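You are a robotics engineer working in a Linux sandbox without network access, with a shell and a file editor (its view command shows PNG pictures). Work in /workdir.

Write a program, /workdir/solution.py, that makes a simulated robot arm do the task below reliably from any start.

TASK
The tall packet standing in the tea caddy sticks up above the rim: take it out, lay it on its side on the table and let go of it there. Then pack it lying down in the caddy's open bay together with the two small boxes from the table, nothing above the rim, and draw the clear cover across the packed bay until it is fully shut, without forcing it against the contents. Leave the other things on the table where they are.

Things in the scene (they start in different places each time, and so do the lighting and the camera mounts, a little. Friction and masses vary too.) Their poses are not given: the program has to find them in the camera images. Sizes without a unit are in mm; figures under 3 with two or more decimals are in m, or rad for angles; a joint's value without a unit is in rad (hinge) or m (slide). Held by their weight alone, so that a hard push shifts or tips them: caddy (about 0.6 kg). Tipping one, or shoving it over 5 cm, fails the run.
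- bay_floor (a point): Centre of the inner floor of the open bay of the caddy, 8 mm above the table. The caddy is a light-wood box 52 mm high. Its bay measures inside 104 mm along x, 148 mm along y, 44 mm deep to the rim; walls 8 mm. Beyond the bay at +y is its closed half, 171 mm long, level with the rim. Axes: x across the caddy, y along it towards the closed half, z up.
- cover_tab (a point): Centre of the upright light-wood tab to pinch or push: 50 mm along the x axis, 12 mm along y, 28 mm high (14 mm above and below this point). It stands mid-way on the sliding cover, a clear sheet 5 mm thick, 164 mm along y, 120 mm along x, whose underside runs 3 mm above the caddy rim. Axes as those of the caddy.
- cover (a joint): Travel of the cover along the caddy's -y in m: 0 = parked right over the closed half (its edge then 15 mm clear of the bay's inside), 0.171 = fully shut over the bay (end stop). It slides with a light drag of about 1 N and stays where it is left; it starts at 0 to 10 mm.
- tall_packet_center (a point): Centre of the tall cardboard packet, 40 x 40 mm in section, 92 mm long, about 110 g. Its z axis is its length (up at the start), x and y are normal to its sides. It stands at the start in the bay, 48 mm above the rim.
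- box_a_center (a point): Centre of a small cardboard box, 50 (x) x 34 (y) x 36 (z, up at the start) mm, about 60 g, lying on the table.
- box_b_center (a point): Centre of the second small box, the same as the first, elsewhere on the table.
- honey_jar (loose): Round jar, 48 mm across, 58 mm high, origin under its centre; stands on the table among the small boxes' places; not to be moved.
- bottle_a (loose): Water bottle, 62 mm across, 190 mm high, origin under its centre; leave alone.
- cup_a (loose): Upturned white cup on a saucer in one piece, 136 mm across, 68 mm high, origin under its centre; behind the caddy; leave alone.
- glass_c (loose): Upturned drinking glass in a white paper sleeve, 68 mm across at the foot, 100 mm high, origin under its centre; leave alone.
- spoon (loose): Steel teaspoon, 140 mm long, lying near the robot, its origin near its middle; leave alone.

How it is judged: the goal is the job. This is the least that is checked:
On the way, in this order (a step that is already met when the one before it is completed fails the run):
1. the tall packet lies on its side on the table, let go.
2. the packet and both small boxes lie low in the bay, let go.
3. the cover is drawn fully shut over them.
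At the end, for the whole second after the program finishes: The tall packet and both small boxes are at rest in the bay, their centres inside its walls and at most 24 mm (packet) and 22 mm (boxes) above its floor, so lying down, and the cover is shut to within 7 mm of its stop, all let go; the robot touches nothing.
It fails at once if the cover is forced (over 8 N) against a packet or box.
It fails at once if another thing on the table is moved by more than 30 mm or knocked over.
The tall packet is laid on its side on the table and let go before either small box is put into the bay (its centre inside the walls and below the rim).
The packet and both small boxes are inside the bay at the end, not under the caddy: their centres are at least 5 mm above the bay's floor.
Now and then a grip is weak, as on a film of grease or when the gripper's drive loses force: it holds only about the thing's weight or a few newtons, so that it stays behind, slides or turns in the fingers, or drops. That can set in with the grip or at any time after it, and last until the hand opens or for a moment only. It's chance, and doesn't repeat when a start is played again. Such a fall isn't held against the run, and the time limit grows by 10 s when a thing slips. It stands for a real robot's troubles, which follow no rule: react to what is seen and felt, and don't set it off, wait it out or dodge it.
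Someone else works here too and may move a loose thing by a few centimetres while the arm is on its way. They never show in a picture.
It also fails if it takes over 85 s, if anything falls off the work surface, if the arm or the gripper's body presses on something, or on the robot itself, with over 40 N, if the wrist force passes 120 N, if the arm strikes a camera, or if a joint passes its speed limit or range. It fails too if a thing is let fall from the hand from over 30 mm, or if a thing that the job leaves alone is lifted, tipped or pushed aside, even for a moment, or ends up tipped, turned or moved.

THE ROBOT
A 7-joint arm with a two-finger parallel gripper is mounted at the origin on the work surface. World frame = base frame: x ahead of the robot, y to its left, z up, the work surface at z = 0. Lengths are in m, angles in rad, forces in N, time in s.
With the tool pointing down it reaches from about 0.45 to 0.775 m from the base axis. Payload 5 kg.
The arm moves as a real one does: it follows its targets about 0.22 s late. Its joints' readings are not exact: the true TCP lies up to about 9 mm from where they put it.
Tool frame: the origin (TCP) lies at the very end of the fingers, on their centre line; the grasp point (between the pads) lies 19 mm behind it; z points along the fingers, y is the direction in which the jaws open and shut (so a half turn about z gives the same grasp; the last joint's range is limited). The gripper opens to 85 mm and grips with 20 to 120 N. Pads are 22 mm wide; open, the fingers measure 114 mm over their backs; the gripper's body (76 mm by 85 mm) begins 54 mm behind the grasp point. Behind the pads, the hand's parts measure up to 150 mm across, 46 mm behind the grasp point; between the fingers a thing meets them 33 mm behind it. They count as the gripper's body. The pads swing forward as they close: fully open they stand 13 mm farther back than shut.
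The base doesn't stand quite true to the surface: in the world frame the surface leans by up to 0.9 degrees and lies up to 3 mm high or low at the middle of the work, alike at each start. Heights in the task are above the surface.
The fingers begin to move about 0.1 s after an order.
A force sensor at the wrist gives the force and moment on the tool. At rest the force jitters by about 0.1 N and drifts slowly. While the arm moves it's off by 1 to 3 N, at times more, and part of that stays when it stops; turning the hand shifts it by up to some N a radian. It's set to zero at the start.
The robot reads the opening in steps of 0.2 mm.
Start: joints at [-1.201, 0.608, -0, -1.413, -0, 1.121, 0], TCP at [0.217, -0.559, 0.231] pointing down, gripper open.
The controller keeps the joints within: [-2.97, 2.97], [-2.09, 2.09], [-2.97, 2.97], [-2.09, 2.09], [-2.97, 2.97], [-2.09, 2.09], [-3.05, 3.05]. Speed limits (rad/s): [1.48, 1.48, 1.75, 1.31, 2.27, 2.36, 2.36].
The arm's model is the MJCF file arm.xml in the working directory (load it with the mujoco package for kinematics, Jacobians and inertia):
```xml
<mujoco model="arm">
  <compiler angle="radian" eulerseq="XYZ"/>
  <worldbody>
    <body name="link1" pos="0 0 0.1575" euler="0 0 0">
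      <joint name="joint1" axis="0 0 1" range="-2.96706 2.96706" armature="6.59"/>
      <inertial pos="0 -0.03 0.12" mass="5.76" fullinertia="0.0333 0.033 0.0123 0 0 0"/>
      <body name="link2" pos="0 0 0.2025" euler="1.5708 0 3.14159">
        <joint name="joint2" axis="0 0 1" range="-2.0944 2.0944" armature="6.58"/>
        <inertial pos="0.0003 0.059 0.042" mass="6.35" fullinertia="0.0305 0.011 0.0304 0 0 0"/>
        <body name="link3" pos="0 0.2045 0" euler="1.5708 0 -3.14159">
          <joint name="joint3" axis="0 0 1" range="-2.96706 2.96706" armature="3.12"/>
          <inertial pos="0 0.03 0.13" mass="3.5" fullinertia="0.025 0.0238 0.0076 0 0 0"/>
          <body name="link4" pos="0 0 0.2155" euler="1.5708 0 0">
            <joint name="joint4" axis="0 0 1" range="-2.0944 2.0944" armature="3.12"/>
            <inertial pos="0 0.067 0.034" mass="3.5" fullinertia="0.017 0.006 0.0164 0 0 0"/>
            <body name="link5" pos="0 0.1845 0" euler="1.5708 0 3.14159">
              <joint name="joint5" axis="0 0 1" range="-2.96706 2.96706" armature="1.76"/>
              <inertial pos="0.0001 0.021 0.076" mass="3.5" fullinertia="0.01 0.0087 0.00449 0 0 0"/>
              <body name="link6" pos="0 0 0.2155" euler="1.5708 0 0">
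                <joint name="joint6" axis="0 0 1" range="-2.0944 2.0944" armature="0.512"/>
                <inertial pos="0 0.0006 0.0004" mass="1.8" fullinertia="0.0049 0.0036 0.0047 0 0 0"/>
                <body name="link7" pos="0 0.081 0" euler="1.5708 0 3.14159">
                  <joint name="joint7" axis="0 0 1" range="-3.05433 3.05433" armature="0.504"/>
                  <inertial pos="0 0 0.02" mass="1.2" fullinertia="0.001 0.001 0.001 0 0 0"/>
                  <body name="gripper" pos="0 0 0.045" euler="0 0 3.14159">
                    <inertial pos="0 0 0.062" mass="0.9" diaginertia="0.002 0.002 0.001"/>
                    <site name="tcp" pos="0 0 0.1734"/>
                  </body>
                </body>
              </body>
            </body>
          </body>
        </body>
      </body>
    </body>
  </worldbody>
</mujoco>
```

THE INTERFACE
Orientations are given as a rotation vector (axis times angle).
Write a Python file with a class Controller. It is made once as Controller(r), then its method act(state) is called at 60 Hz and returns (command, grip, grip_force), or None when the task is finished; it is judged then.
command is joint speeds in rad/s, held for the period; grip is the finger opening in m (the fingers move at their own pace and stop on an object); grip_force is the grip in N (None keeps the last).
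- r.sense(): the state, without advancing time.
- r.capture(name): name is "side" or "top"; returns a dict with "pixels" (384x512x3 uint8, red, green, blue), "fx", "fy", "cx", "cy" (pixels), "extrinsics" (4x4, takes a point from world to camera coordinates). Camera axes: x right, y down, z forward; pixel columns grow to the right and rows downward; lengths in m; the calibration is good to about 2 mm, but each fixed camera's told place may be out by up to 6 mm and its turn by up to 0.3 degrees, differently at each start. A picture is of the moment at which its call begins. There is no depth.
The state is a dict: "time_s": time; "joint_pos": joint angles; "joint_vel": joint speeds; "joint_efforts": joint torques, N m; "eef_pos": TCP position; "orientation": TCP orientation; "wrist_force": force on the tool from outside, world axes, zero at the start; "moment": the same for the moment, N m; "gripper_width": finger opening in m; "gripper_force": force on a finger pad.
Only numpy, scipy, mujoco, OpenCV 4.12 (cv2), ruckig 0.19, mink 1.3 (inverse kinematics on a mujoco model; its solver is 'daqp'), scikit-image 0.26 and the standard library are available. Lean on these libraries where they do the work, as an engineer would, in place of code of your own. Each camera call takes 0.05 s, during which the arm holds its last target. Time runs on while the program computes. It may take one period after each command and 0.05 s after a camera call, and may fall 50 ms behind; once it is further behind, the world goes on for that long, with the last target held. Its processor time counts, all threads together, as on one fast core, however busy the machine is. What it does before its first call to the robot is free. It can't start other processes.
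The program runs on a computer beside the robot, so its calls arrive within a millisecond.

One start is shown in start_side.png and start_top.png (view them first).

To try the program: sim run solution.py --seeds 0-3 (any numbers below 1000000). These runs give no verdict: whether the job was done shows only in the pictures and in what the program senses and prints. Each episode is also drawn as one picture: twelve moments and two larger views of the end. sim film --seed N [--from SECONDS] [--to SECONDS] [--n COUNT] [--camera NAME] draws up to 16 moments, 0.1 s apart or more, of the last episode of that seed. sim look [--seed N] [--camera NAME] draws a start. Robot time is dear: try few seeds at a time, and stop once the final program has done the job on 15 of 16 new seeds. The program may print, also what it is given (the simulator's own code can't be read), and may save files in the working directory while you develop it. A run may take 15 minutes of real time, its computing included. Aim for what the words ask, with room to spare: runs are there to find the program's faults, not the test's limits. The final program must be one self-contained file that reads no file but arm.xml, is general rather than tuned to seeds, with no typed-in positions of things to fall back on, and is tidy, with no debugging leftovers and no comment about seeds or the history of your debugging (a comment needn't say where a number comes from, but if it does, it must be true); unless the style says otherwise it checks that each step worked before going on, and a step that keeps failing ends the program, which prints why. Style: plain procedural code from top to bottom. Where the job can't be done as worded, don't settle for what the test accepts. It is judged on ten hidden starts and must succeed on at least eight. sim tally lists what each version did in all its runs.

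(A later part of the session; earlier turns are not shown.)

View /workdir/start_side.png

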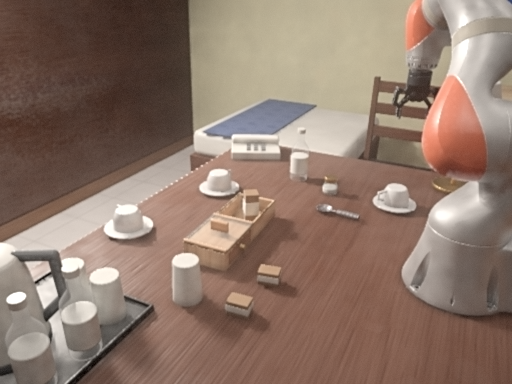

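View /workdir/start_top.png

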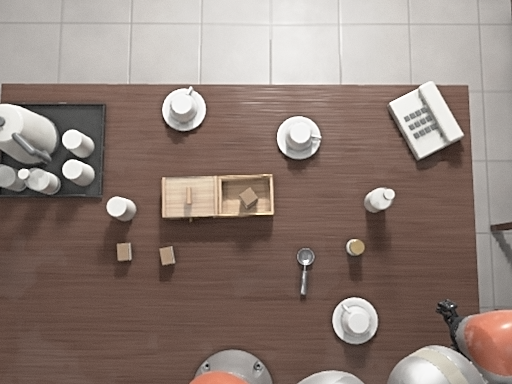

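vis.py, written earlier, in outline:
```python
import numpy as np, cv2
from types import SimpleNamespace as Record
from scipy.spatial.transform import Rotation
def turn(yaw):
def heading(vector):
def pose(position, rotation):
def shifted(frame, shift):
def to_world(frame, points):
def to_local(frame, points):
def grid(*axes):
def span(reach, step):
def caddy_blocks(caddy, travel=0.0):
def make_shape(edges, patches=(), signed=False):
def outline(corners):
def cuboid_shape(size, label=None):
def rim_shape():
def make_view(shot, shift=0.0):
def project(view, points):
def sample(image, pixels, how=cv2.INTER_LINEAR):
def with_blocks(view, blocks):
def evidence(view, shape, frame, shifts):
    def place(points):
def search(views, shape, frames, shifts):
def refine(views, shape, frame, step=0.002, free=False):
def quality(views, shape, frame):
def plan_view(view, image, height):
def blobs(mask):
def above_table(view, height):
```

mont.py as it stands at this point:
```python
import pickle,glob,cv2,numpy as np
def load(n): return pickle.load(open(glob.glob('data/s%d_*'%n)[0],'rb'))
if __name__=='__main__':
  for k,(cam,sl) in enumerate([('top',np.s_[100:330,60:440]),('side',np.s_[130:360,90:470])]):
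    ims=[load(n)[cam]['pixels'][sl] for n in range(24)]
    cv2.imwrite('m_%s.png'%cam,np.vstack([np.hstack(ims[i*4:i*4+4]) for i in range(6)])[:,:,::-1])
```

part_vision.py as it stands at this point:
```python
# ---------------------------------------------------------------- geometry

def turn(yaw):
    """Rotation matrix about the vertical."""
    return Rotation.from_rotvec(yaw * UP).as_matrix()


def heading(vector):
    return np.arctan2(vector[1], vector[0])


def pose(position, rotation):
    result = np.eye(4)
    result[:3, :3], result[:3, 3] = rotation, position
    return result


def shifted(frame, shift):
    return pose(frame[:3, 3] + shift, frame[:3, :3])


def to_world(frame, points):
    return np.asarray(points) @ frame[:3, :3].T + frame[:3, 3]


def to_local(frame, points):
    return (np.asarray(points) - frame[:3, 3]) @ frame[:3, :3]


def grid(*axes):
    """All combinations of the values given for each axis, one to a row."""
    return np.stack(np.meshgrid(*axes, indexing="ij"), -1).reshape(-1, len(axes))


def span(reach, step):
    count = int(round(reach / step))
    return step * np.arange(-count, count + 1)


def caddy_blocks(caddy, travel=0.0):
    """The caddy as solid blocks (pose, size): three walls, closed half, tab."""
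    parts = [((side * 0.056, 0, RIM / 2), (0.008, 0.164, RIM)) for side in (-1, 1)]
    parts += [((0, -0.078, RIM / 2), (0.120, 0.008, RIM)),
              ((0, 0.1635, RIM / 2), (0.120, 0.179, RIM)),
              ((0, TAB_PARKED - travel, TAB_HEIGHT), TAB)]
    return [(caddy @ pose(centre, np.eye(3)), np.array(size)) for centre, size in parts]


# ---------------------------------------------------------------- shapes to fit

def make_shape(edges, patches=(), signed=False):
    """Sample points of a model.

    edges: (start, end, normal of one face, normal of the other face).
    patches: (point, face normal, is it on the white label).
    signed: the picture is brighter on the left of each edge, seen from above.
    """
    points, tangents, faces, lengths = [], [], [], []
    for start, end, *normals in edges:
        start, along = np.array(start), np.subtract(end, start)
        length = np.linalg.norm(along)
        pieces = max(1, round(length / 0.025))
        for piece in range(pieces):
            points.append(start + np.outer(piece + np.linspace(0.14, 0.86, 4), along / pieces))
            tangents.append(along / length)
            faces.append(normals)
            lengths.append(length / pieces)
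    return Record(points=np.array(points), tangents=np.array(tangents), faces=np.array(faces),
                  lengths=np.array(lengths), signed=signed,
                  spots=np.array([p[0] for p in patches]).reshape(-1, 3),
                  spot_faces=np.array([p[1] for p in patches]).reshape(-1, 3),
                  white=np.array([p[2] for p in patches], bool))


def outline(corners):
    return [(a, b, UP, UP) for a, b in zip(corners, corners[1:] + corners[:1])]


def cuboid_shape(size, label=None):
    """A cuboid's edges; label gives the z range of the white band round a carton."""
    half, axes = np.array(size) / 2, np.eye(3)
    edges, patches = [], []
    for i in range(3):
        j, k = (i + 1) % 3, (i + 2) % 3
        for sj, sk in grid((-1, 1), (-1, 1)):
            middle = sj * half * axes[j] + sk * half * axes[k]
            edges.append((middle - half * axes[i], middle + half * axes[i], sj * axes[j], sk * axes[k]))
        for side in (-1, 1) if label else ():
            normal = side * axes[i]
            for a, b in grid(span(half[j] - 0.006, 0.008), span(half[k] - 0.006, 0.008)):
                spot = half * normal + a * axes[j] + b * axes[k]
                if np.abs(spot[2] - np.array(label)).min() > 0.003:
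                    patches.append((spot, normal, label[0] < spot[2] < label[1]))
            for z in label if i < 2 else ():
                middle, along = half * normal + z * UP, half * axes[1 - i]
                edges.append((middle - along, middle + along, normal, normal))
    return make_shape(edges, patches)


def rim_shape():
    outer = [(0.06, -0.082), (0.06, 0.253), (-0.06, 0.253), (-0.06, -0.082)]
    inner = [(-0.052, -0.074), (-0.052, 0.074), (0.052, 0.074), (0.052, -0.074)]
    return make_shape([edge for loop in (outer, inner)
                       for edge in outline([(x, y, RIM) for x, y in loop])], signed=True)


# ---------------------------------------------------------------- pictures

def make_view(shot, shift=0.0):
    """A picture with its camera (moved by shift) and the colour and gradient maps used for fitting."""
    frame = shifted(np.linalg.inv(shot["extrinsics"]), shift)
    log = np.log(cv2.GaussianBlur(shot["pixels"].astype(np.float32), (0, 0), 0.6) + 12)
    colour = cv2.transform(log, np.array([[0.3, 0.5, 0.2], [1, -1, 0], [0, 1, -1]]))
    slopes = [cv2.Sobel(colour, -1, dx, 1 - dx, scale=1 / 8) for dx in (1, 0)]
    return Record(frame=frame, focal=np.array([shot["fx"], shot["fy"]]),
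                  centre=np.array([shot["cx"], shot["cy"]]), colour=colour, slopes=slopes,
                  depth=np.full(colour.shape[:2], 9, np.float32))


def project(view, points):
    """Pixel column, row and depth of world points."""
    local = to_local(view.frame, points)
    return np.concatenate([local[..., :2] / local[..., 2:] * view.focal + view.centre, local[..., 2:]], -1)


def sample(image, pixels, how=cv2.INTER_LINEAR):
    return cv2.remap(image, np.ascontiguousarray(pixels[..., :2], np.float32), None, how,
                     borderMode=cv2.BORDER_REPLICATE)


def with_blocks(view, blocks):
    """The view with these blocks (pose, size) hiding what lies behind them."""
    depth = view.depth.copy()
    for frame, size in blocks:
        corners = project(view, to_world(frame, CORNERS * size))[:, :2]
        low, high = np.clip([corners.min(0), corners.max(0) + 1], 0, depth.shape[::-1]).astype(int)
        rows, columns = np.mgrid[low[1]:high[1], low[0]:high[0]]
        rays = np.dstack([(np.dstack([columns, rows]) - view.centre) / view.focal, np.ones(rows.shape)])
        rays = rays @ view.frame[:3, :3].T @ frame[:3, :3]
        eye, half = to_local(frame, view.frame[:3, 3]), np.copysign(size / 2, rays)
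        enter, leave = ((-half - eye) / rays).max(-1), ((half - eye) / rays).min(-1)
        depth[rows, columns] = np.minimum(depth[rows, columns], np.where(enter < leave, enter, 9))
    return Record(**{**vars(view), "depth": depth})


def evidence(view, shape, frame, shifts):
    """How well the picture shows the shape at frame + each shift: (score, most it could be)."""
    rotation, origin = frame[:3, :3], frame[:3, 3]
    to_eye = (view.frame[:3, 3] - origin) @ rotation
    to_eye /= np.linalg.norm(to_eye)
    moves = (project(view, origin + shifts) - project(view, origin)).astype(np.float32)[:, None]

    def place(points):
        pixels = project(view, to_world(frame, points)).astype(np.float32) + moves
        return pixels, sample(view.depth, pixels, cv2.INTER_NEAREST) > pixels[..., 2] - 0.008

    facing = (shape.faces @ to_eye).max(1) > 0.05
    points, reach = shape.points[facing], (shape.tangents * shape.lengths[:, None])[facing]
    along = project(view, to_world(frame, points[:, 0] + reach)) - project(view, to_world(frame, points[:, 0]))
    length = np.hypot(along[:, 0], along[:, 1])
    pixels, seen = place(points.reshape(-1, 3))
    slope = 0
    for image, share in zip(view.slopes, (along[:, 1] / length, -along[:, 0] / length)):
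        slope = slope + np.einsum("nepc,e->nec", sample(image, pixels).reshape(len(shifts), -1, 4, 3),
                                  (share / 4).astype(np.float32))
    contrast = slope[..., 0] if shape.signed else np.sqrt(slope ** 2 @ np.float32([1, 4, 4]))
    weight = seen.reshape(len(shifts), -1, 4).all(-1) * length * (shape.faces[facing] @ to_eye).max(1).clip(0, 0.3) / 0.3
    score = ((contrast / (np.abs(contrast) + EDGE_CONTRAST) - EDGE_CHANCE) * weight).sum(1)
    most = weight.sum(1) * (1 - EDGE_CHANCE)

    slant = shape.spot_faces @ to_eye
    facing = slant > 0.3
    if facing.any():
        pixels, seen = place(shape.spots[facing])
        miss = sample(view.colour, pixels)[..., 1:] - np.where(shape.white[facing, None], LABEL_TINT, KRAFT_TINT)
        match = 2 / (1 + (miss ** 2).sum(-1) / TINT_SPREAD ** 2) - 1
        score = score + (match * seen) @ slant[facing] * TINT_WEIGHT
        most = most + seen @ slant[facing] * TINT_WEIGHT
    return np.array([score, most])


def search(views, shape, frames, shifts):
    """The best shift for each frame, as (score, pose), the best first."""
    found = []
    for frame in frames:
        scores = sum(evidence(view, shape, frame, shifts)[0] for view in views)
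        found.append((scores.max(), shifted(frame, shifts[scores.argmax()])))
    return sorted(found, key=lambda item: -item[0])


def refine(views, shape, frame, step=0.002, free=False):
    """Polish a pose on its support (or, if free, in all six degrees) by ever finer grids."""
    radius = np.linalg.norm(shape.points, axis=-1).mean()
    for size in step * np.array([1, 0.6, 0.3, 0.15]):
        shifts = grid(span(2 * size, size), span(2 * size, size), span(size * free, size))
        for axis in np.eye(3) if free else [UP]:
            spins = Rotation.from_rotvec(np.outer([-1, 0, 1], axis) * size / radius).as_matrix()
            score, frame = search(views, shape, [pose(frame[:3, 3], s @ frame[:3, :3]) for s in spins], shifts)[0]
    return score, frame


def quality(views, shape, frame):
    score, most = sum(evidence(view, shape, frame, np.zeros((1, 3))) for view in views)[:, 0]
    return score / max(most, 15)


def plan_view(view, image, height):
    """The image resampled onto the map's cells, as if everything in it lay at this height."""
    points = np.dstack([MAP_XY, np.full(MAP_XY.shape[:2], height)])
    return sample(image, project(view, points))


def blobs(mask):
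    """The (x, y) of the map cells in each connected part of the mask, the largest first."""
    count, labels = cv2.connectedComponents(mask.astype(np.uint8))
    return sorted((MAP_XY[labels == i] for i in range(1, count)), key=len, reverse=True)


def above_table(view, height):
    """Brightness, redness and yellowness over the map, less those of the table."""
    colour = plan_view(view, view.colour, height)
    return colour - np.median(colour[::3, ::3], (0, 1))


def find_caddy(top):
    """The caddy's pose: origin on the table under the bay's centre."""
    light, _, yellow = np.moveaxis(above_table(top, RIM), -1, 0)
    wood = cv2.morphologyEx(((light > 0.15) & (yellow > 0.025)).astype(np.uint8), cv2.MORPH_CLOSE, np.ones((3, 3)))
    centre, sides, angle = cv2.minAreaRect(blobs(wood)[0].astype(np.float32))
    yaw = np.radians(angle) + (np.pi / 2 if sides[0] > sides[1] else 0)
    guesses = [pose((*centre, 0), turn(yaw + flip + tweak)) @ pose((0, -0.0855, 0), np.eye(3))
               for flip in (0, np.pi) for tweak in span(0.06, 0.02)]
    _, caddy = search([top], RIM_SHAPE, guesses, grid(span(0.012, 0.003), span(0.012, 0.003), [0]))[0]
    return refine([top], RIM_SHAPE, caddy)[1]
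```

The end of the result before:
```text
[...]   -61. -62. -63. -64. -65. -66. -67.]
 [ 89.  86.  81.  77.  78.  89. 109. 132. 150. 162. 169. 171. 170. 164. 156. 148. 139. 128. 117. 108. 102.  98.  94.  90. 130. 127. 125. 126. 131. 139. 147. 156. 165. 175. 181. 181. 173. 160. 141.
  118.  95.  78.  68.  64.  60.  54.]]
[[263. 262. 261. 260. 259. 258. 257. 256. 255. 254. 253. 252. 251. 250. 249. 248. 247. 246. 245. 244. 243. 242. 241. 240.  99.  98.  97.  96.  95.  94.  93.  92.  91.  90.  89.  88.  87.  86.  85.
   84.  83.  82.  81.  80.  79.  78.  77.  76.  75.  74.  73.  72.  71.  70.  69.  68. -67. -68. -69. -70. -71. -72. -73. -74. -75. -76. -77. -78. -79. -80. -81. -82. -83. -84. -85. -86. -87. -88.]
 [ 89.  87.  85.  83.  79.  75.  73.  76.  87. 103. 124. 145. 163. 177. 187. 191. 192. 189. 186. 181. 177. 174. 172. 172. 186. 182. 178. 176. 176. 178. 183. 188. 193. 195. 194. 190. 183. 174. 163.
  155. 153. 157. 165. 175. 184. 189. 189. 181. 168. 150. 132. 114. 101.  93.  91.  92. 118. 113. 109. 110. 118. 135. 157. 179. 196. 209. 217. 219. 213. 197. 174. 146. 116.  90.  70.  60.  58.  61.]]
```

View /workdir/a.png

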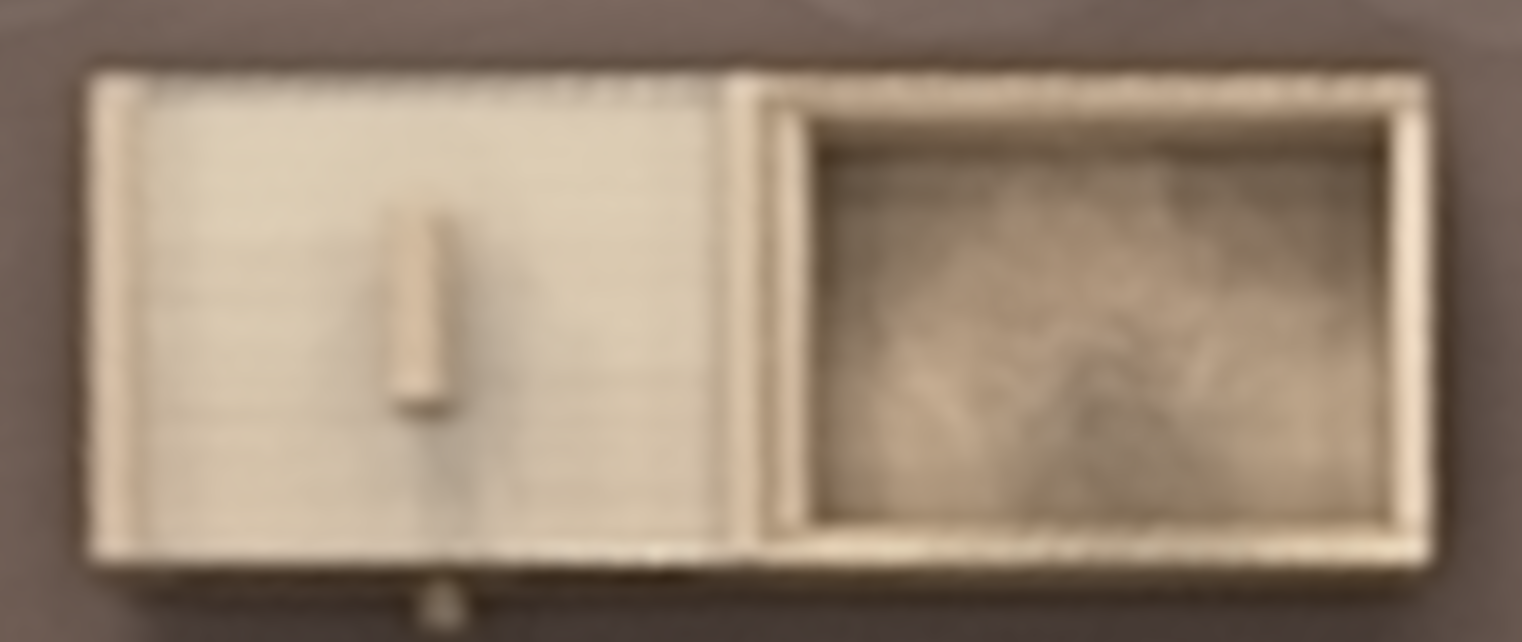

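```bash
cd /workdir; cat > p0.py <<'E'
"""Pack a tea caddy: lay the tall packet down, pack it with two boxes, shut the cover.

The job is written top to bottom in do_job(). Whatever moves the arm is a
generator that yields one joint-speed command per control period.

Poses are 4x4 matrices in the frame that the top camera sees, with the table at
z = 0. The arm's own readings differ from that frame by bot.offset, which is
measured by looking at the fingers and by touching down on the table.
"""
from types import SimpleNamespace as Record

import cv2
import mink
import mujoco
import numpy as np
import ruckig
from scipy.interpolate import CubicSpline
from scipy.spatial.transform import Rotation

UP = np.array([0.0, 0.0, 1.0])
CORNERS = np.array([(x, y, z) for x in (-0.5, 0.5) for y in (-0.5, 0.5) for z in (-0.5, 0.5)])

# The things. A label is the z range of the white band round a carton.
PACKET, PACKET_LABEL = np.array([0.040, 0.040, 0.092]), (-0.023, 0.023)
BOX, BOX_LABEL = np.array([0.050, 0.034, 0.036]), (-0.009, 0.009)
FLOOR, RIM, COVER_TOP = 0.008, 0.052, 0.060
BAY_HALF = np.array([0.052, 0.074])
TAB, TAB_HEIGHT, TAB_PARKED = np.array([0.050, 0.012, 0.028]), 0.074, 0.171
CLUTTER_HEIGHTS = (0.025, 0.070, 0.190)   # spoon; jar and cups; glass and bottle

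# The arm and the hand.
PERIOD = 1 / 60
SPEED_LIMITS = np.array([1.48, 1.48, 1.75, 1.31, 2.27, 2.36, 2.36])
LEAD = 0.07             # s, applied twice to undo most of the arm's lag
OVERLAP = 0.25          # s, by which one leg of a move runs into the next
TOUCH_SPEED = 0.010
PAD_CENTRE = 0.019      # from the TCP back to the grasp point
GRIP_DEPTH = 0.019      # how far the fingertips go down past the top of a thing
CORNER_INSET = 0.011    # grasp point from the two faces at an edge, for turning a thing over
FULL_OPEN = 0.085
TRIES = 4

# Fitting models to pictures. Contrast is in log brightness per pixel.
EDGE_CONTRAST, EDGE_CHANCE, TINT_WEIGHT = 0.08, 0.25, 0.6
CELL = 0.003
MAP_XY = np.stack(np.meshgrid(np.arange(0.25, 0.85, CELL), np.arange(-0.56, 0.50, CELL), indexing="ij"), -1)


class GiveUp(Exception):
    """A step cannot be done; the message says why."""


E
python - <<'E'
s=open('/workdir/part_vision.py').read()
a=s.index("    slant = shape.spot_faces"); b=s.index("    return np.array([score, most])")
s=s[:a]+'''    slant = shape.spot_faces @ to_eye
    facing = slant > 0.3
    if facing.any():
        pixels, seen = place(shape.spots[facing])
        _, red, yellow = np.moveaxis(sample(view.colour, pixels), -1, 0)
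        white, weight = shape.white[facing], seen * slant[facing] * TINT_WEIGHT
        brown = seen & ~white
        warmth = ((red + yellow) * brown).sum(1, keepdims=True) / brown.sum(1, keepdims=True).clip(1)
        match = np.where(white, (0.75 * warmth - red - yellow) / 0.05, (woodiness(red, yellow) - 0.015) / 0.03)
        score = score + (match.clip(-1, 1) * weight).sum(1)
        most = most + weight.sum(1)
'''+s[b:]
s=s.replace('''def evidence(''','''def woodiness(red, yellow):
    """Positive on light wood and cardboard, negative on the reddish table, in light or shade."""
    return yellow - 0.7 * red


def evidence(''')
s=s[:s.index("def above_table")]
open('/workdir/p1.py','w').write(s)
E
cat > p2.py <<'E'
# ---------------------------------------------------------------- finding things

def find_caddy(top):
    """The caddy's pose: origin on the table under the bay's centre."""
    light, red, yellow = np.moveaxis(plan_view(top, top.colour, RIM), -1, 0)
    wood = (woodiness(red, yellow) > 0.03) & (red + yellow > 0.12) & (light > np.median(light) + 0.1)
    wood = cv2.morphologyEx(wood.astype(np.uint8), cv2.MORPH_CLOSE, np.ones((3, 3)))
    centre, sides, angle = cv2.minAreaRect(blobs(wood)[0].astype(np.float32))
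    yaw = np.radians(angle) + (np.pi / 2 if sides[0] > sides[1] else 0)
    guesses = [pose((*centre, 0), turn(yaw + flip + tweak)) @ pose((0, -0.0855, 0), np.eye(3))
               for flip in (0, np.pi) for tweak in span(0.06, 0.02)]
    _, caddy = search([top], RIM_SHAPE, guesses, flat_grid(0.015, 0.003))[0]
    return refine([top], RIM_SHAPE, caddy)[1]


def flat_grid(reach, step):
    return grid(span(reach, step), span(reach, step), [0])


def height(thing, frame=None):
    """How tall the thing is as it lies, or would be in the given pose."""
    return np.abs((thing.pose if frame is None else frame)[2, :3]) @ thing.size


def resting(thing, axis, xy, level):
    """The thing's poses on a surface at this level, with this axis up, in steps of yaw."""
    rotation = np.roll(np.eye(3), 2 - axis, 0)
    sides = np.delete(thing.size, axis)
    yaws = np.arange(0, np.pi / 2 if sides[0] == sides[1] else np.pi, 0.007 / sides.max())
    return [pose((*xy, level + thing.size[axis] / 2), turn(yaw) @ rotation) for yaw in yaws]


def table_spots(top, caddy):
    """Centres of the cardboard-coloured patches on the table; the jar's lid is too yellow to count."""
    light, red, yellow = np.moveaxis(plan_view(top, top.colour, 0.038), -1, 0)
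    local = to_local(caddy, np.dstack([MAP_XY, 0 * light]))
    on_caddy = (np.abs(local[..., 0]) < 0.072) & (np.abs(local[..., 1] - 0.0855) < 0.175)
    mask = (woodiness(red, yellow) > 0.025) & (red + yellow > 0.2) & ~on_caddy
    mask &= plan_view(top, top.depth, 0.038) > 8
    mask = cv2.morphologyEx(mask.astype(np.uint8), cv2.MORPH_OPEN, np.ones((3, 3)))
    gold = cv2.dilate((cv2.blur(yellow, (5, 5)) > 0.3).astype(np.uint8), np.ones((15, 15)))
    return [cells.mean(0) for cells in blobs(mask > gold) if 30 < len(cells) < 700]


def bay_grid(caddy):
    return grid(span(0.036, 0.003), span(0.057, 0.003), [0]) @ caddy[:3, :3].T


def clutter_maps(top, blocks):
    """For each of CLUTTER_HEIGHTS, the distance over the map to the nearest other thing that high."""
    light, red, yellow = np.moveaxis(plan_view(top, top.colour, 0), -1, 0)
    light = light - np.median(light)
    known = cv2.dilate((plan_view(top, with_blocks(top, blocks).depth, 0) < 8).astype(np.uint8), np.ones((7, 7))) > 0

    def solid(mask, cells):
        disc = cv2.getStructuringElement(cv2.MORPH_ELLIPSE, (cells, cells))
        return cv2.morphologyEx((mask & ~known).astype(np.uint8), cv2.MORPH_OPEN, disc)

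    grey = cv2.morphologyEx(((red + yellow < 0.09) & ~known).astype(np.uint8), cv2.MORPH_CLOSE, np.ones((3, 3)))
    white = solid((light > 0.3) & (red + yellow < 0.13), 7)
    count, labels, stats, _ = cv2.connectedComponentsWithStats(white)
    areas = stats[:, cv2.CC_STAT_AREA] * CELL ** 2
    tall = np.isin(labels, [i for i in range(1, count) if 0.003 < areas[i] < 0.011])
    middle = (white | cv2.dilate(solid((woodiness(red, yellow) > 0.04) & (light > 0.1), 5), np.ones((5, 5)))) > 0
    return [cv2.distanceTransform((~mask).astype(np.uint8), cv2.DIST_L2, 5) * CELL
            for mask in (solid(grey > 0, 2) > 0, middle, tall)]


def arm_balls(bot, joints):
    """Balls (centre, radius) that cover the arm and the hand."""
    frame = hand_pose(bot, joints)
    shoulder, elbow, wrist = bot.config.data.xpos[[2, 4, 6]] - bot.offset
    tip, palm = to_world(frame, [(0, 0, -0.03), (0, 0, -0.09)])
    limbs = [(shoulder, elbow, 0.10, 0.09), (elbow, wrist, 0.09, 0.09), (wrist, palm, 0.085, 0.04)]
    balls = [(a + (b - a) * f, ra + (rb - ra) * f) for a, b, ra, rb in limbs for f in np.linspace(0, 1, 7)]
    balls += [((tip + palm) / 2 + side * (bot.opening / 2 + 0.012) * frame[:3, 1], 0.024) for side in (-1, 1)]
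    balls += [(tip + side * (bot.opening / 2 + 0.007) * frame[:3, 1], 0.016) for side in (-1, 1)]
    return balls


def hidden(bot, joints, points):
    """Would the arm, at these joint angles, hide any of the points from the top camera?"""
    rays = points - bot.eye
    rays /= np.linalg.norm(rays, axis=1, keepdims=True)
    return any(np.linalg.norm(np.cross(rays, centre - bot.eye), axis=1).min() < radius
               for centre, radius in arm_balls(bot, joints))


def take_view(bot, name):
    """A new picture, with what the arm hides marked in it."""
    joints = bot.robot.sense()["joint_pos"]
    view = make_view(bot.robot.capture(name), bot.side_shift if name == "side" else 0.0)
    for centre, radius in arm_balls(bot, joints):
        column, row, depth = project(view, centre)
        if depth > 0.2:
            cv2.circle(view.depth, (round(column), round(row)), round(radius / depth * view.focal[0]), depth, -1)
    return view


def blocks_except(scene, thing=None):
    return caddy_blocks(scene.caddy) + [(t.pose, t.size) for t in scene.things if t is not thing]


def survey(bot):
    """Find everything from the start pose, and line the side camera up with the top one."""
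    top, side = take_view(bot, "top"), take_view(bot, "side")
    bot.eye = top.frame[:3, 3]
    caddy = find_caddy(top)
    if quality([top], RIM_SHAPE, caddy) < 0.4:
        raise GiveUp("the caddy cannot be found")

    packet = Record(name="the packet", size=PACKET, shape=cuboid_shape(PACKET, PACKET_LABEL))
    boxes = []
    for xy in table_spots(top, caddy):
        box = Record(size=BOX, shape=cuboid_shape(BOX, BOX_LABEL))
        _, box.pose = search([top], box.shape, resting(box, 2, xy, 0), flat_grid(0.012, 0.003))[0]
        box.score, box.pose = refine([top], box.shape, box.pose)
        boxes.append(box)
    boxes = sorted(boxes, key=lambda box: -box.score)[:2]
    if len(boxes) < 2:
        raise GiveUp("the two small boxes cannot be found")
    for box, name in zip(boxes, ("one box", "the other box")):
        box.name = name

    marks = [(CADDY_SHAPE, caddy)] + [(box.shape, box.pose) for box in boxes]
    for reach, step in ((0.021, 0.003), (0.003, 0.001)):
        shifts = grid(span(reach, step), span(reach, step), span(reach, 3 * step)) @ side.frame[:3, :3].T
        scores = sum(evidence(side, shape, frame, shifts - bot.side_shift)[0] for shape, frame in marks)
        bot.side_shift = bot.side_shift - shifts[scores.argmax()]
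    side.frame = shifted(side.frame, bot.side_shift)

    views = [with_blocks(view, caddy_blocks(caddy)) for view in (top, side)]
    _, packet.pose = search(views, packet.shape, resting(packet, 2, caddy[:2, 3], FLOOR), bay_grid(caddy))[0]
    _, packet.pose = refine(views, packet.shape, packet.pose)
    if quality(views, packet.shape, packet.pose) < 0.15:
        raise GiveUp("the packet cannot be found in the bay")

    scene = Record(caddy=caddy, packet=packet, boxes=boxes, things=[packet] + boxes)
    scene.clutter = clutter_maps(top, blocks_except(scene))
    return scene


E
python - <<'E'
s=open('/workdir/p1.py').read()
s=s.replace('''def rim_shape():
    outer = [(0.06, -0.082), (0.06, 0.253), (-0.06, 0.253), (-0.06, -0.082)]
    inner = [(-0.052, -0.074), (-0.052, 0.074), (0.052, 0.074), (0.052, -0.074)]
    return make_shape([edge for loop in (outer, inner)
                       for edge in outline([(x, y, RIM) for x, y in loop])], signed=True)
''','''OUTSIDE = [(0.06, -0.082, RIM), (0.06, 0.253, RIM), (-0.06, 0.253, RIM), (-0.06, -0.082, RIM)]
INSIDE = [(-0.052, -0.074, RIM), (-0.052, 0.074, RIM), (0.052, 0.074, RIM), (0.052, -0.074, RIM)]
RIM_SHAPE = make_shape(outline(OUTSIDE) + outline(INSIDE), signed=True)
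CADDY_SHAPE = make_shape(cuboid_edges((0.120, 0.335, RIM + 0.002), (0, 0.0855, RIM / 2 + 0.001)))
TAB_SHAPE = make_shape(cuboid_edges(TAB))
''')
a=s.index("def cuboid_shape");b=s.index("OUTSIDE =")
s=s[:a]+'''def cuboid_edges(size, centre=0.0):
    half, axes, edges = np.array(size) / 2, np.eye(3), []
    for i in range(3):
        for one, other in grid((-1, 1), (-1, 1))[:, :, None] * np.delete(axes, i, 0):
            middle = centre + half * (one + other)
            edges.append((middle - half * axes[i], middle + half * axes[i], one, other))
    return edges


def carton_shape(size, label):
    """A brown carton with a white band round its z axis."""
    half, axes, edges, patches = size / 2, np.eye(3), cuboid_edges(size), []
    for i, side in [(i, side) for i in range(3) for side in (-1, 1)]:
        normal = side * axes[i]
        for spot in grid(*[[side * half[k]] if k == i else np.linspace(0.005 - half[k], half[k] - 0.005, round(size[k] / 0.008))
                           for k in range(3)]):
            if np.abs(spot[2] - np.array(label)).min() > 0.003:
                patches.append((spot, normal, label[0] < spot[2] < label[1]))
        for z in label if i < 2 else ():
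            middle, along = half * normal + z * UP, half * axes[1 - i]
            edges.append((middle - along, middle + along, normal, normal))
    return make_shape(edges, patches)


'''+s[b:]
open('/workdir/p1.py','w').write(s)
s=open('/workdir/p2.py').read().replace('cuboid_shape','carton_shape');open('/workdir/p2.py','w').write(s)
E
cat > p3.py <<'E'
# ---------------------------------------------------------------- moving the arm

def make_bot(robot):
    model = mujoco.MjModel.from_xml_path("arm.xml")
    elbow_up = mink.PostureTask(model, cost=np.array([0, 0, 0.01, 0, 0, 0, 0]))
    elbow_up.set_target(np.zeros(7))
    state = robot.sense()
    return Record(robot=robot, state=state, target=state["joint_pos"].copy(),
                  opening=FULL_OPEN, grip_force=30.0, offset=np.zeros(3), side_shift=np.zeros(3),
                  config=mink.Configuration(model), tasks=[mink.FrameTask("tcp", "site", 1.0, 0.3), elbow_up],
                  limits=[mink.ConfigurationLimit(model, min_distance_from_limits=0.03)])


def hand_pose(bot, joints=None):
    """The TCP's pose at these joint angles (by default, those the arm is going to)."""
    bot.config.update(bot.target if joints is None else joints)
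    return shifted(bot.config.get_transform_frame_to_world("tcp", "site").as_matrix(), -bot.offset)


def solve_joints(bot, frame, joints):
    """Joint angles near the given ones that put the TCP at frame, or None."""
    bot.config.update(joints)
    bot.tasks[0].set_target(mink.SE3.from_matrix(shifted(frame, bot.offset)))
    for _ in range(10):
        step = mink.solve_ik(bot.config, bot.tasks, 1.0, "daqp", damping=1e-5, limits=bot.limits)
        bot.config.integrate_inplace(step, 1.0)
        if np.abs(bot.tasks[0].compute_error(bot.config)).max() < 1e-4:
            return bot.config.q.copy()
    return None


def between(start, end):
    """Poses from start to end: straight if near, else on an arc round the base."""
    distance = np.linalg.norm(end[:3, 3] - start[:3, 3])
    swing = heading(end[:, 3]) - heading(start[:, 3]) if distance > 0.2 else 0.0
    end = pose(np.zeros(3), turn(-swing)) @ end
    spin = Rotation.from_matrix(end[:3, :3] @ start[:3, :3].T).as_rotvec()
    count = 2 + int(distance / 0.04 + np.linalg.norm(spin) / 0.15)
    return [pose(np.zeros(3), turn(f * swing))
            @ pose(start[:3, 3] + f * (end - start)[:3, 3], Rotation.from_rotvec(f * spin).as_matrix() @ start[:3, :3])
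            for f in np.linspace(0, 1, count + 1)]


def plan(bot, waypoints, joints=None):
    """Legs (poses, joint angles) through the waypoints, or None if one is out of reach."""
    joints = bot.target if joints is None else joints
    start, legs = hand_pose(bot, joints), []
    for end in waypoints:
        if np.abs(end - start).max() < 3e-4:
            continue
        frames, path = between(start, end), [joints]
        for frame in frames[1:]:
            joints = solve_joints(bot, frame, joints)
            if joints is None or np.abs(joints - path[-1]).max() > 0.6:
                return None
            path.append(joints)
        legs.append((np.array(frames), np.array(path)))
        start = end
    return legs


def progress(length):
    """Jerk-limited progress over this length at a top speed of 1, one value per period."""
    request, trajectory = ruckig.InputParameter(1), ruckig.Trajectory(1)
    request.target_position = [length]
    request.max_velocity, request.max_acceleration, request.max_jerk = [1.0], [3.5], [20.0]
    ruckig.Ruckig(1).calculate(request, trajectory)
    return [trajectory.at_time(t)[0][0] for t in np.arange(0, trajectory.duration + PERIOD, PERIOD)]


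def joint_speeds(legs, speed):
    """The commands for the legs, run into one another and led to make up for the arm's lag."""
    total = np.zeros((0, 7))
    for frames, path in legs:
        needed = np.maximum(np.abs(np.diff(path, axis=0) / (0.6 * SPEED_LIMITS)).max(1),
                            np.linalg.norm(np.diff(frames[:, :3, 3], axis=0), axis=1) / speed)
        knots = np.r_[0, np.cumsum(needed)]
        steps = np.diff(CubicSpline(knots, path)(progress(knots[-1])), axis=0)
        shared = min(round(OVERLAP / PERIOD), len(total) // 2, len(steps) // 2)
        total = np.vstack([total, np.zeros((len(steps) - shared, 7))])
        total[-len(steps):] += steps
    for stretch in 1.1 ** np.arange(12):
        path = np.vstack([np.zeros(7), np.cumsum(total, 0)])
        path = CubicSpline(np.linspace(0, 1, len(path)), path)(np.linspace(0, 1, round(len(path) * stretch)))
        speeds = np.pad(np.diff(path, axis=0), ((2, 2), (0, 0))) / PERIOD
        for _ in range(2):
            speeds = speeds + LEAD * np.gradient(speeds, PERIOD, axis=0)
        if (np.abs(speeds) < 0.95 * SPEED_LIMITS).all():
            break
    return speeds


def wait(seconds):
    for _ in range(round(seconds / PERIOD)):
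        yield np.zeros(7)


def follow(bot, legs, speed=0.35, stop=lambda: False):
    """Move along the legs. Returns False if stop() cut the move short."""
    if legs is None:
        raise GiveUp("a pose is out of the arm's reach")
    if legs:
        for command in [*joint_speeds(legs, speed), *wait(0.12)]:
            if stop():
                yield from halt(bot)
                return False
            yield command
    return True


def halt(bot):
    """Stop at once: take the target back to just short of where the arm is now."""
    bot.stopped = bot.state
    goal = bot.state["joint_pos"] - 0.06 * bot.state["joint_vel"]
    while np.abs(goal - bot.target).max() > 1e-6:
        command = (goal - bot.target) / PERIOD
        yield command / max(1, np.abs(command / (0.9 * SPEED_LIMITS)).max())
    yield from wait(0.15)


def move(bot, *waypoints, speed=0.35):
    yield from follow(bot, plan(bot, waypoints), speed)


def feel(bot, goal, speed, limit):
    """Move straight to goal unless the force against the move rises by limit. Returns True if it did."""
    direction = (goal - hand_pose(bot))[:3, 3]
    direction /= max(np.linalg.norm(direction), 1e-9)
    bot.rest = bot.state
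    return not (yield from follow(bot, plan(bot, [goal]), speed,
                                  lambda: (bot.rest["wrist_force"] - bot.state["wrist_force"]) @ direction > limit))


def set_fingers(bot, opening):
    """Open or close the fingers and wait until they have stopped."""
    bot.opening = opening
    widths = []
    while len(widths) < 16 or (np.ptp(widths[-5:]) > 0.0005 and len(widths) < 90):
        widths.append(bot.state["gripper_width"])
        yield np.zeros(7)


E
cat p0.py p1.py p2.py p3.py > vis.py
cat > v3.py <<'E'
from vis import *
from mont import load
import time,sys
np.set_printoptions(precision=3,suppress=True,linewidth=220)
def draw(im,view,frame,size,k,o):
    c=(project(view,to_world(frame,CORNERS*size))[:,:2]-o+.5)*k-.5
    for i in range(8):
        for j in range(i):
            if bin(i^j).count('1')==1: cv2.line(im,tuple((c[i]*16).astype(int)),tuple((c[j]*16).astype(int)),(0,255,0),1,cv2.LINE_AA,4)
def crop(shot,view,frame,size,r=20,k=4):
    o=project(view,frame[:3,3])[:2].astype(int)-r
    im=cv2.resize(cv2.getRectSubPix(shot['pixels'],(2*r,2*r),tuple(o+r-.5)),None,fx=k,fy=k,interpolation=cv2.INTER_CUBIC)
    im=(im*min(2.5,220/np.percentile(im,98))).clip(0,255).astype('u1');draw(im,view,frame,size,k,o);return im
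def fake(d): return Record(sense=lambda:d['state'],capture=lambda n:d[n])
if __name__=='__main__':
  out=[];cl=[]
  for n in range(24):
    d=load(n);bot=make_bot(fake(d));t0=time.process_time();sc=survey(bot);t1=time.process_time()
    top,side=take_view(bot,'top'),take_view(bot,'side');row=[];txt=''
    for t in sc.things:
        vs=[with_blocks(v,blocks_except(sc,t)) for v in(top,side)]
        f=search(vs[1:],t.shape,[t.pose],flat_grid(.045,.003))[0][1]
        txt+=' | %.2f %.2f %s'%(quality(vs[:1],t.shape,t.pose),quality(vs[1:],t.shape,t.pose),((f-t.pose)[:2,3]*1e3).round())
        row+=[crop(d['top'],top,t.pose,t.size),crop(d['side'],side,t.pose,t.size)]
    print(n,'%.2fs %.2f'%(t1-t0,quality([top],RIM_SHAPE,sc.caddy)),len(table_spots(top,sc.caddy)),(bot.side_shift*1e3).round(),txt)
    out.append(np.hstack(row));im=plan_view(top,d['top']['pixels'],0)
    for m,c in zip(sc.clutter,[(0,0,255),(0,255,0),(255,0,0)]): im[m==0]=c
    cl.append(im[::-1,::-1])
  cv2.imwrite('a.png',np.vstack([np.hstack(out[i:i+2]) for i in range(0,24,2)])[:,:,::-1])
  cv2.imwrite('b.png',np.vstack([np.hstack(cl[i:i+4]) for i in range(0,24,4)])[:,:,::-1])
E
python v3.py
```

View /workdir/a.png

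View /workdir/b.png

```text
0 0.42s 0.66 3 [ 4.  7. 12.]  | 0.61 0.51 [0. 0.] | 0.69 0.50 [0. 0.] | 0.75 0.55 [0. 0.]
1 0.41s 0.67 3 [-4. 11.  3.]  | 0.47 0.46 [0. 0.] | 0.69 0.53 [0. 0.] | 0.73 0.42 [-3.  3.]
2 0.40s 0.55 3 [  3. -11.  -5.]  | 0.50 0.54 [ 3. -6.] | 0.64 0.46 [0. 0.] | 0.63 0.48 [ 3. -3.]
3 0.42s 0.63 3 [ 0. -5.  3.]  | 0.53 0.56 [0. 0.] | 0.66 0.53 [0. 0.] | 0.74 0.53 [0. 0.]
4 0.45s 0.61 3 [-3.  0.  4.]  | 0.55 0.48 [0. 0.] | 0.77 0.45 [0. 0.] | 0.64 0.24 [  3. -30.]
5 0.42s 0.67 2 [-8.  3.  9.]  | 0.54 0.49 [0. 0.] | 0.71 0.39 [ 3. -3.] | 0.64 0.46 [-3.  0.]
6 0.42s 0.56 4 [  5. -18. -10.]  | 0.46 0.53 [0. 0.] | 0.66 0.57 [0. 0.] | 0.71 0.54 [0. 3.]
7 0.40s 0.65 3 [-3. -9. -0.]  | 0.53 0.48 [0. 0.] | 0.69 0.56 [0. 0.] | 0.74 0.48 [-3.  0.]
8 0.39s 0.56 2 [ 6.  1. -4.]  | 0.52 0.47 [0. 3.] | 0.74 0.47 [0. 0.] | 0.74 0.39 [0. 6.]
9 0.39s 0.65 2 [ 5. -3. 11.]  | 0.56 0.52 [0. 3.] | 0.73 0.48 [ 0. -3.] | 0.77 0.46 [0. 0.]
10 0.39s 0.66 2 [-16.   0.  -0.]  | 0.56 0.46 [0. 0.] | 0.67 0.39 [0. 0.] | 0.76 0.37 [-3.  0.]
11 0.41s 0.63 3 [-2.  2.  9.]  | 0.49 0.23 [0. 3.] | 0.63 0.38 [-3.  0.] | 0.70 0.47 [-3.  3.]
12 0.43s 0.57 3 [  4. -20.  -8.]  | 0.58 0.46 [0. 0.] | 0.70 0.49 [3. 0.] | 0.58 0.29 [ 15. -36.]
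13 0.43s 0.62 3 [8. 2. 3.]  | 0.44 0.53 [0. 0.] | 0.62 0.40 [0. 0.] | 0.71 0.45 [0. 0.]
14 0.52s 0.67 3 [-8.  5.  4.]  | 0.54 0.52 [ 0. -3.] | 0.67 0.53 [3. 0.] | 0.74 0.54 [-3.  0.]
15 0.45s 0.65 3 [-1.  3.  7.]  | 0.49 0.56 [0. 0.] | 0.72 0.40 [-6.  0.] | 0.68 0.50 [0. 0.]
16 0.49s 0.62 3 [  2. -11. -19.]  | 0.37 0.52 [-3.  6.] | 0.65 0.58 [0. 0.] | 0.63 0.17 [  6. -21.]
17 0.39s 0.67 2 [-9. -4. -0.]  | 0.60 0.50 [ 3. -6.] | 0.78 0.48 [ 0. -3.] | 0.75 0.52 [0. 0.]
18 0.40s 0.62 2 [-5.  9. 14.]  | 0.61 0.51 [ 3. -6.] | 0.69 0.47 [0. 0.] | 0.71 0.40 [-3. -3.]
19 0.41s 0.65 3 [-4.  6. -0.]  | 0.52 0.57 [0. 0.] | 0.63 0.48 [0. 0.] | 0.73 0.56 [0. 3.]
20 0.41s 0.63 3 [ 6. 14. 14.]  | 0.51 0.58 [0. 0.] | 0.68 0.57 [0. 3.] | 0.74 0.54 [-3.  0.]
21 0.41s 0.66 3 [-9.  1.  4.]  | 0.60 0.54 [ 3. -6.] | 0.74 0.50 [0. 0.] | 0.77 0.55 [0. 0.]
22 0.40s 0.63 2 [0. 2. 3.]  | 0.51 0.55 [0. 0.] | 0.68 0.52 [0. 0.] | 0.70 0.46 [-3.  6.]
23 0.40s 0.64 3 [ 5. -6.  1.]  | 0.56 0.48 [0. 3.] | 0.70 0.44 [-3.  0.] | 0.75 0.49 [3. 0.]
```

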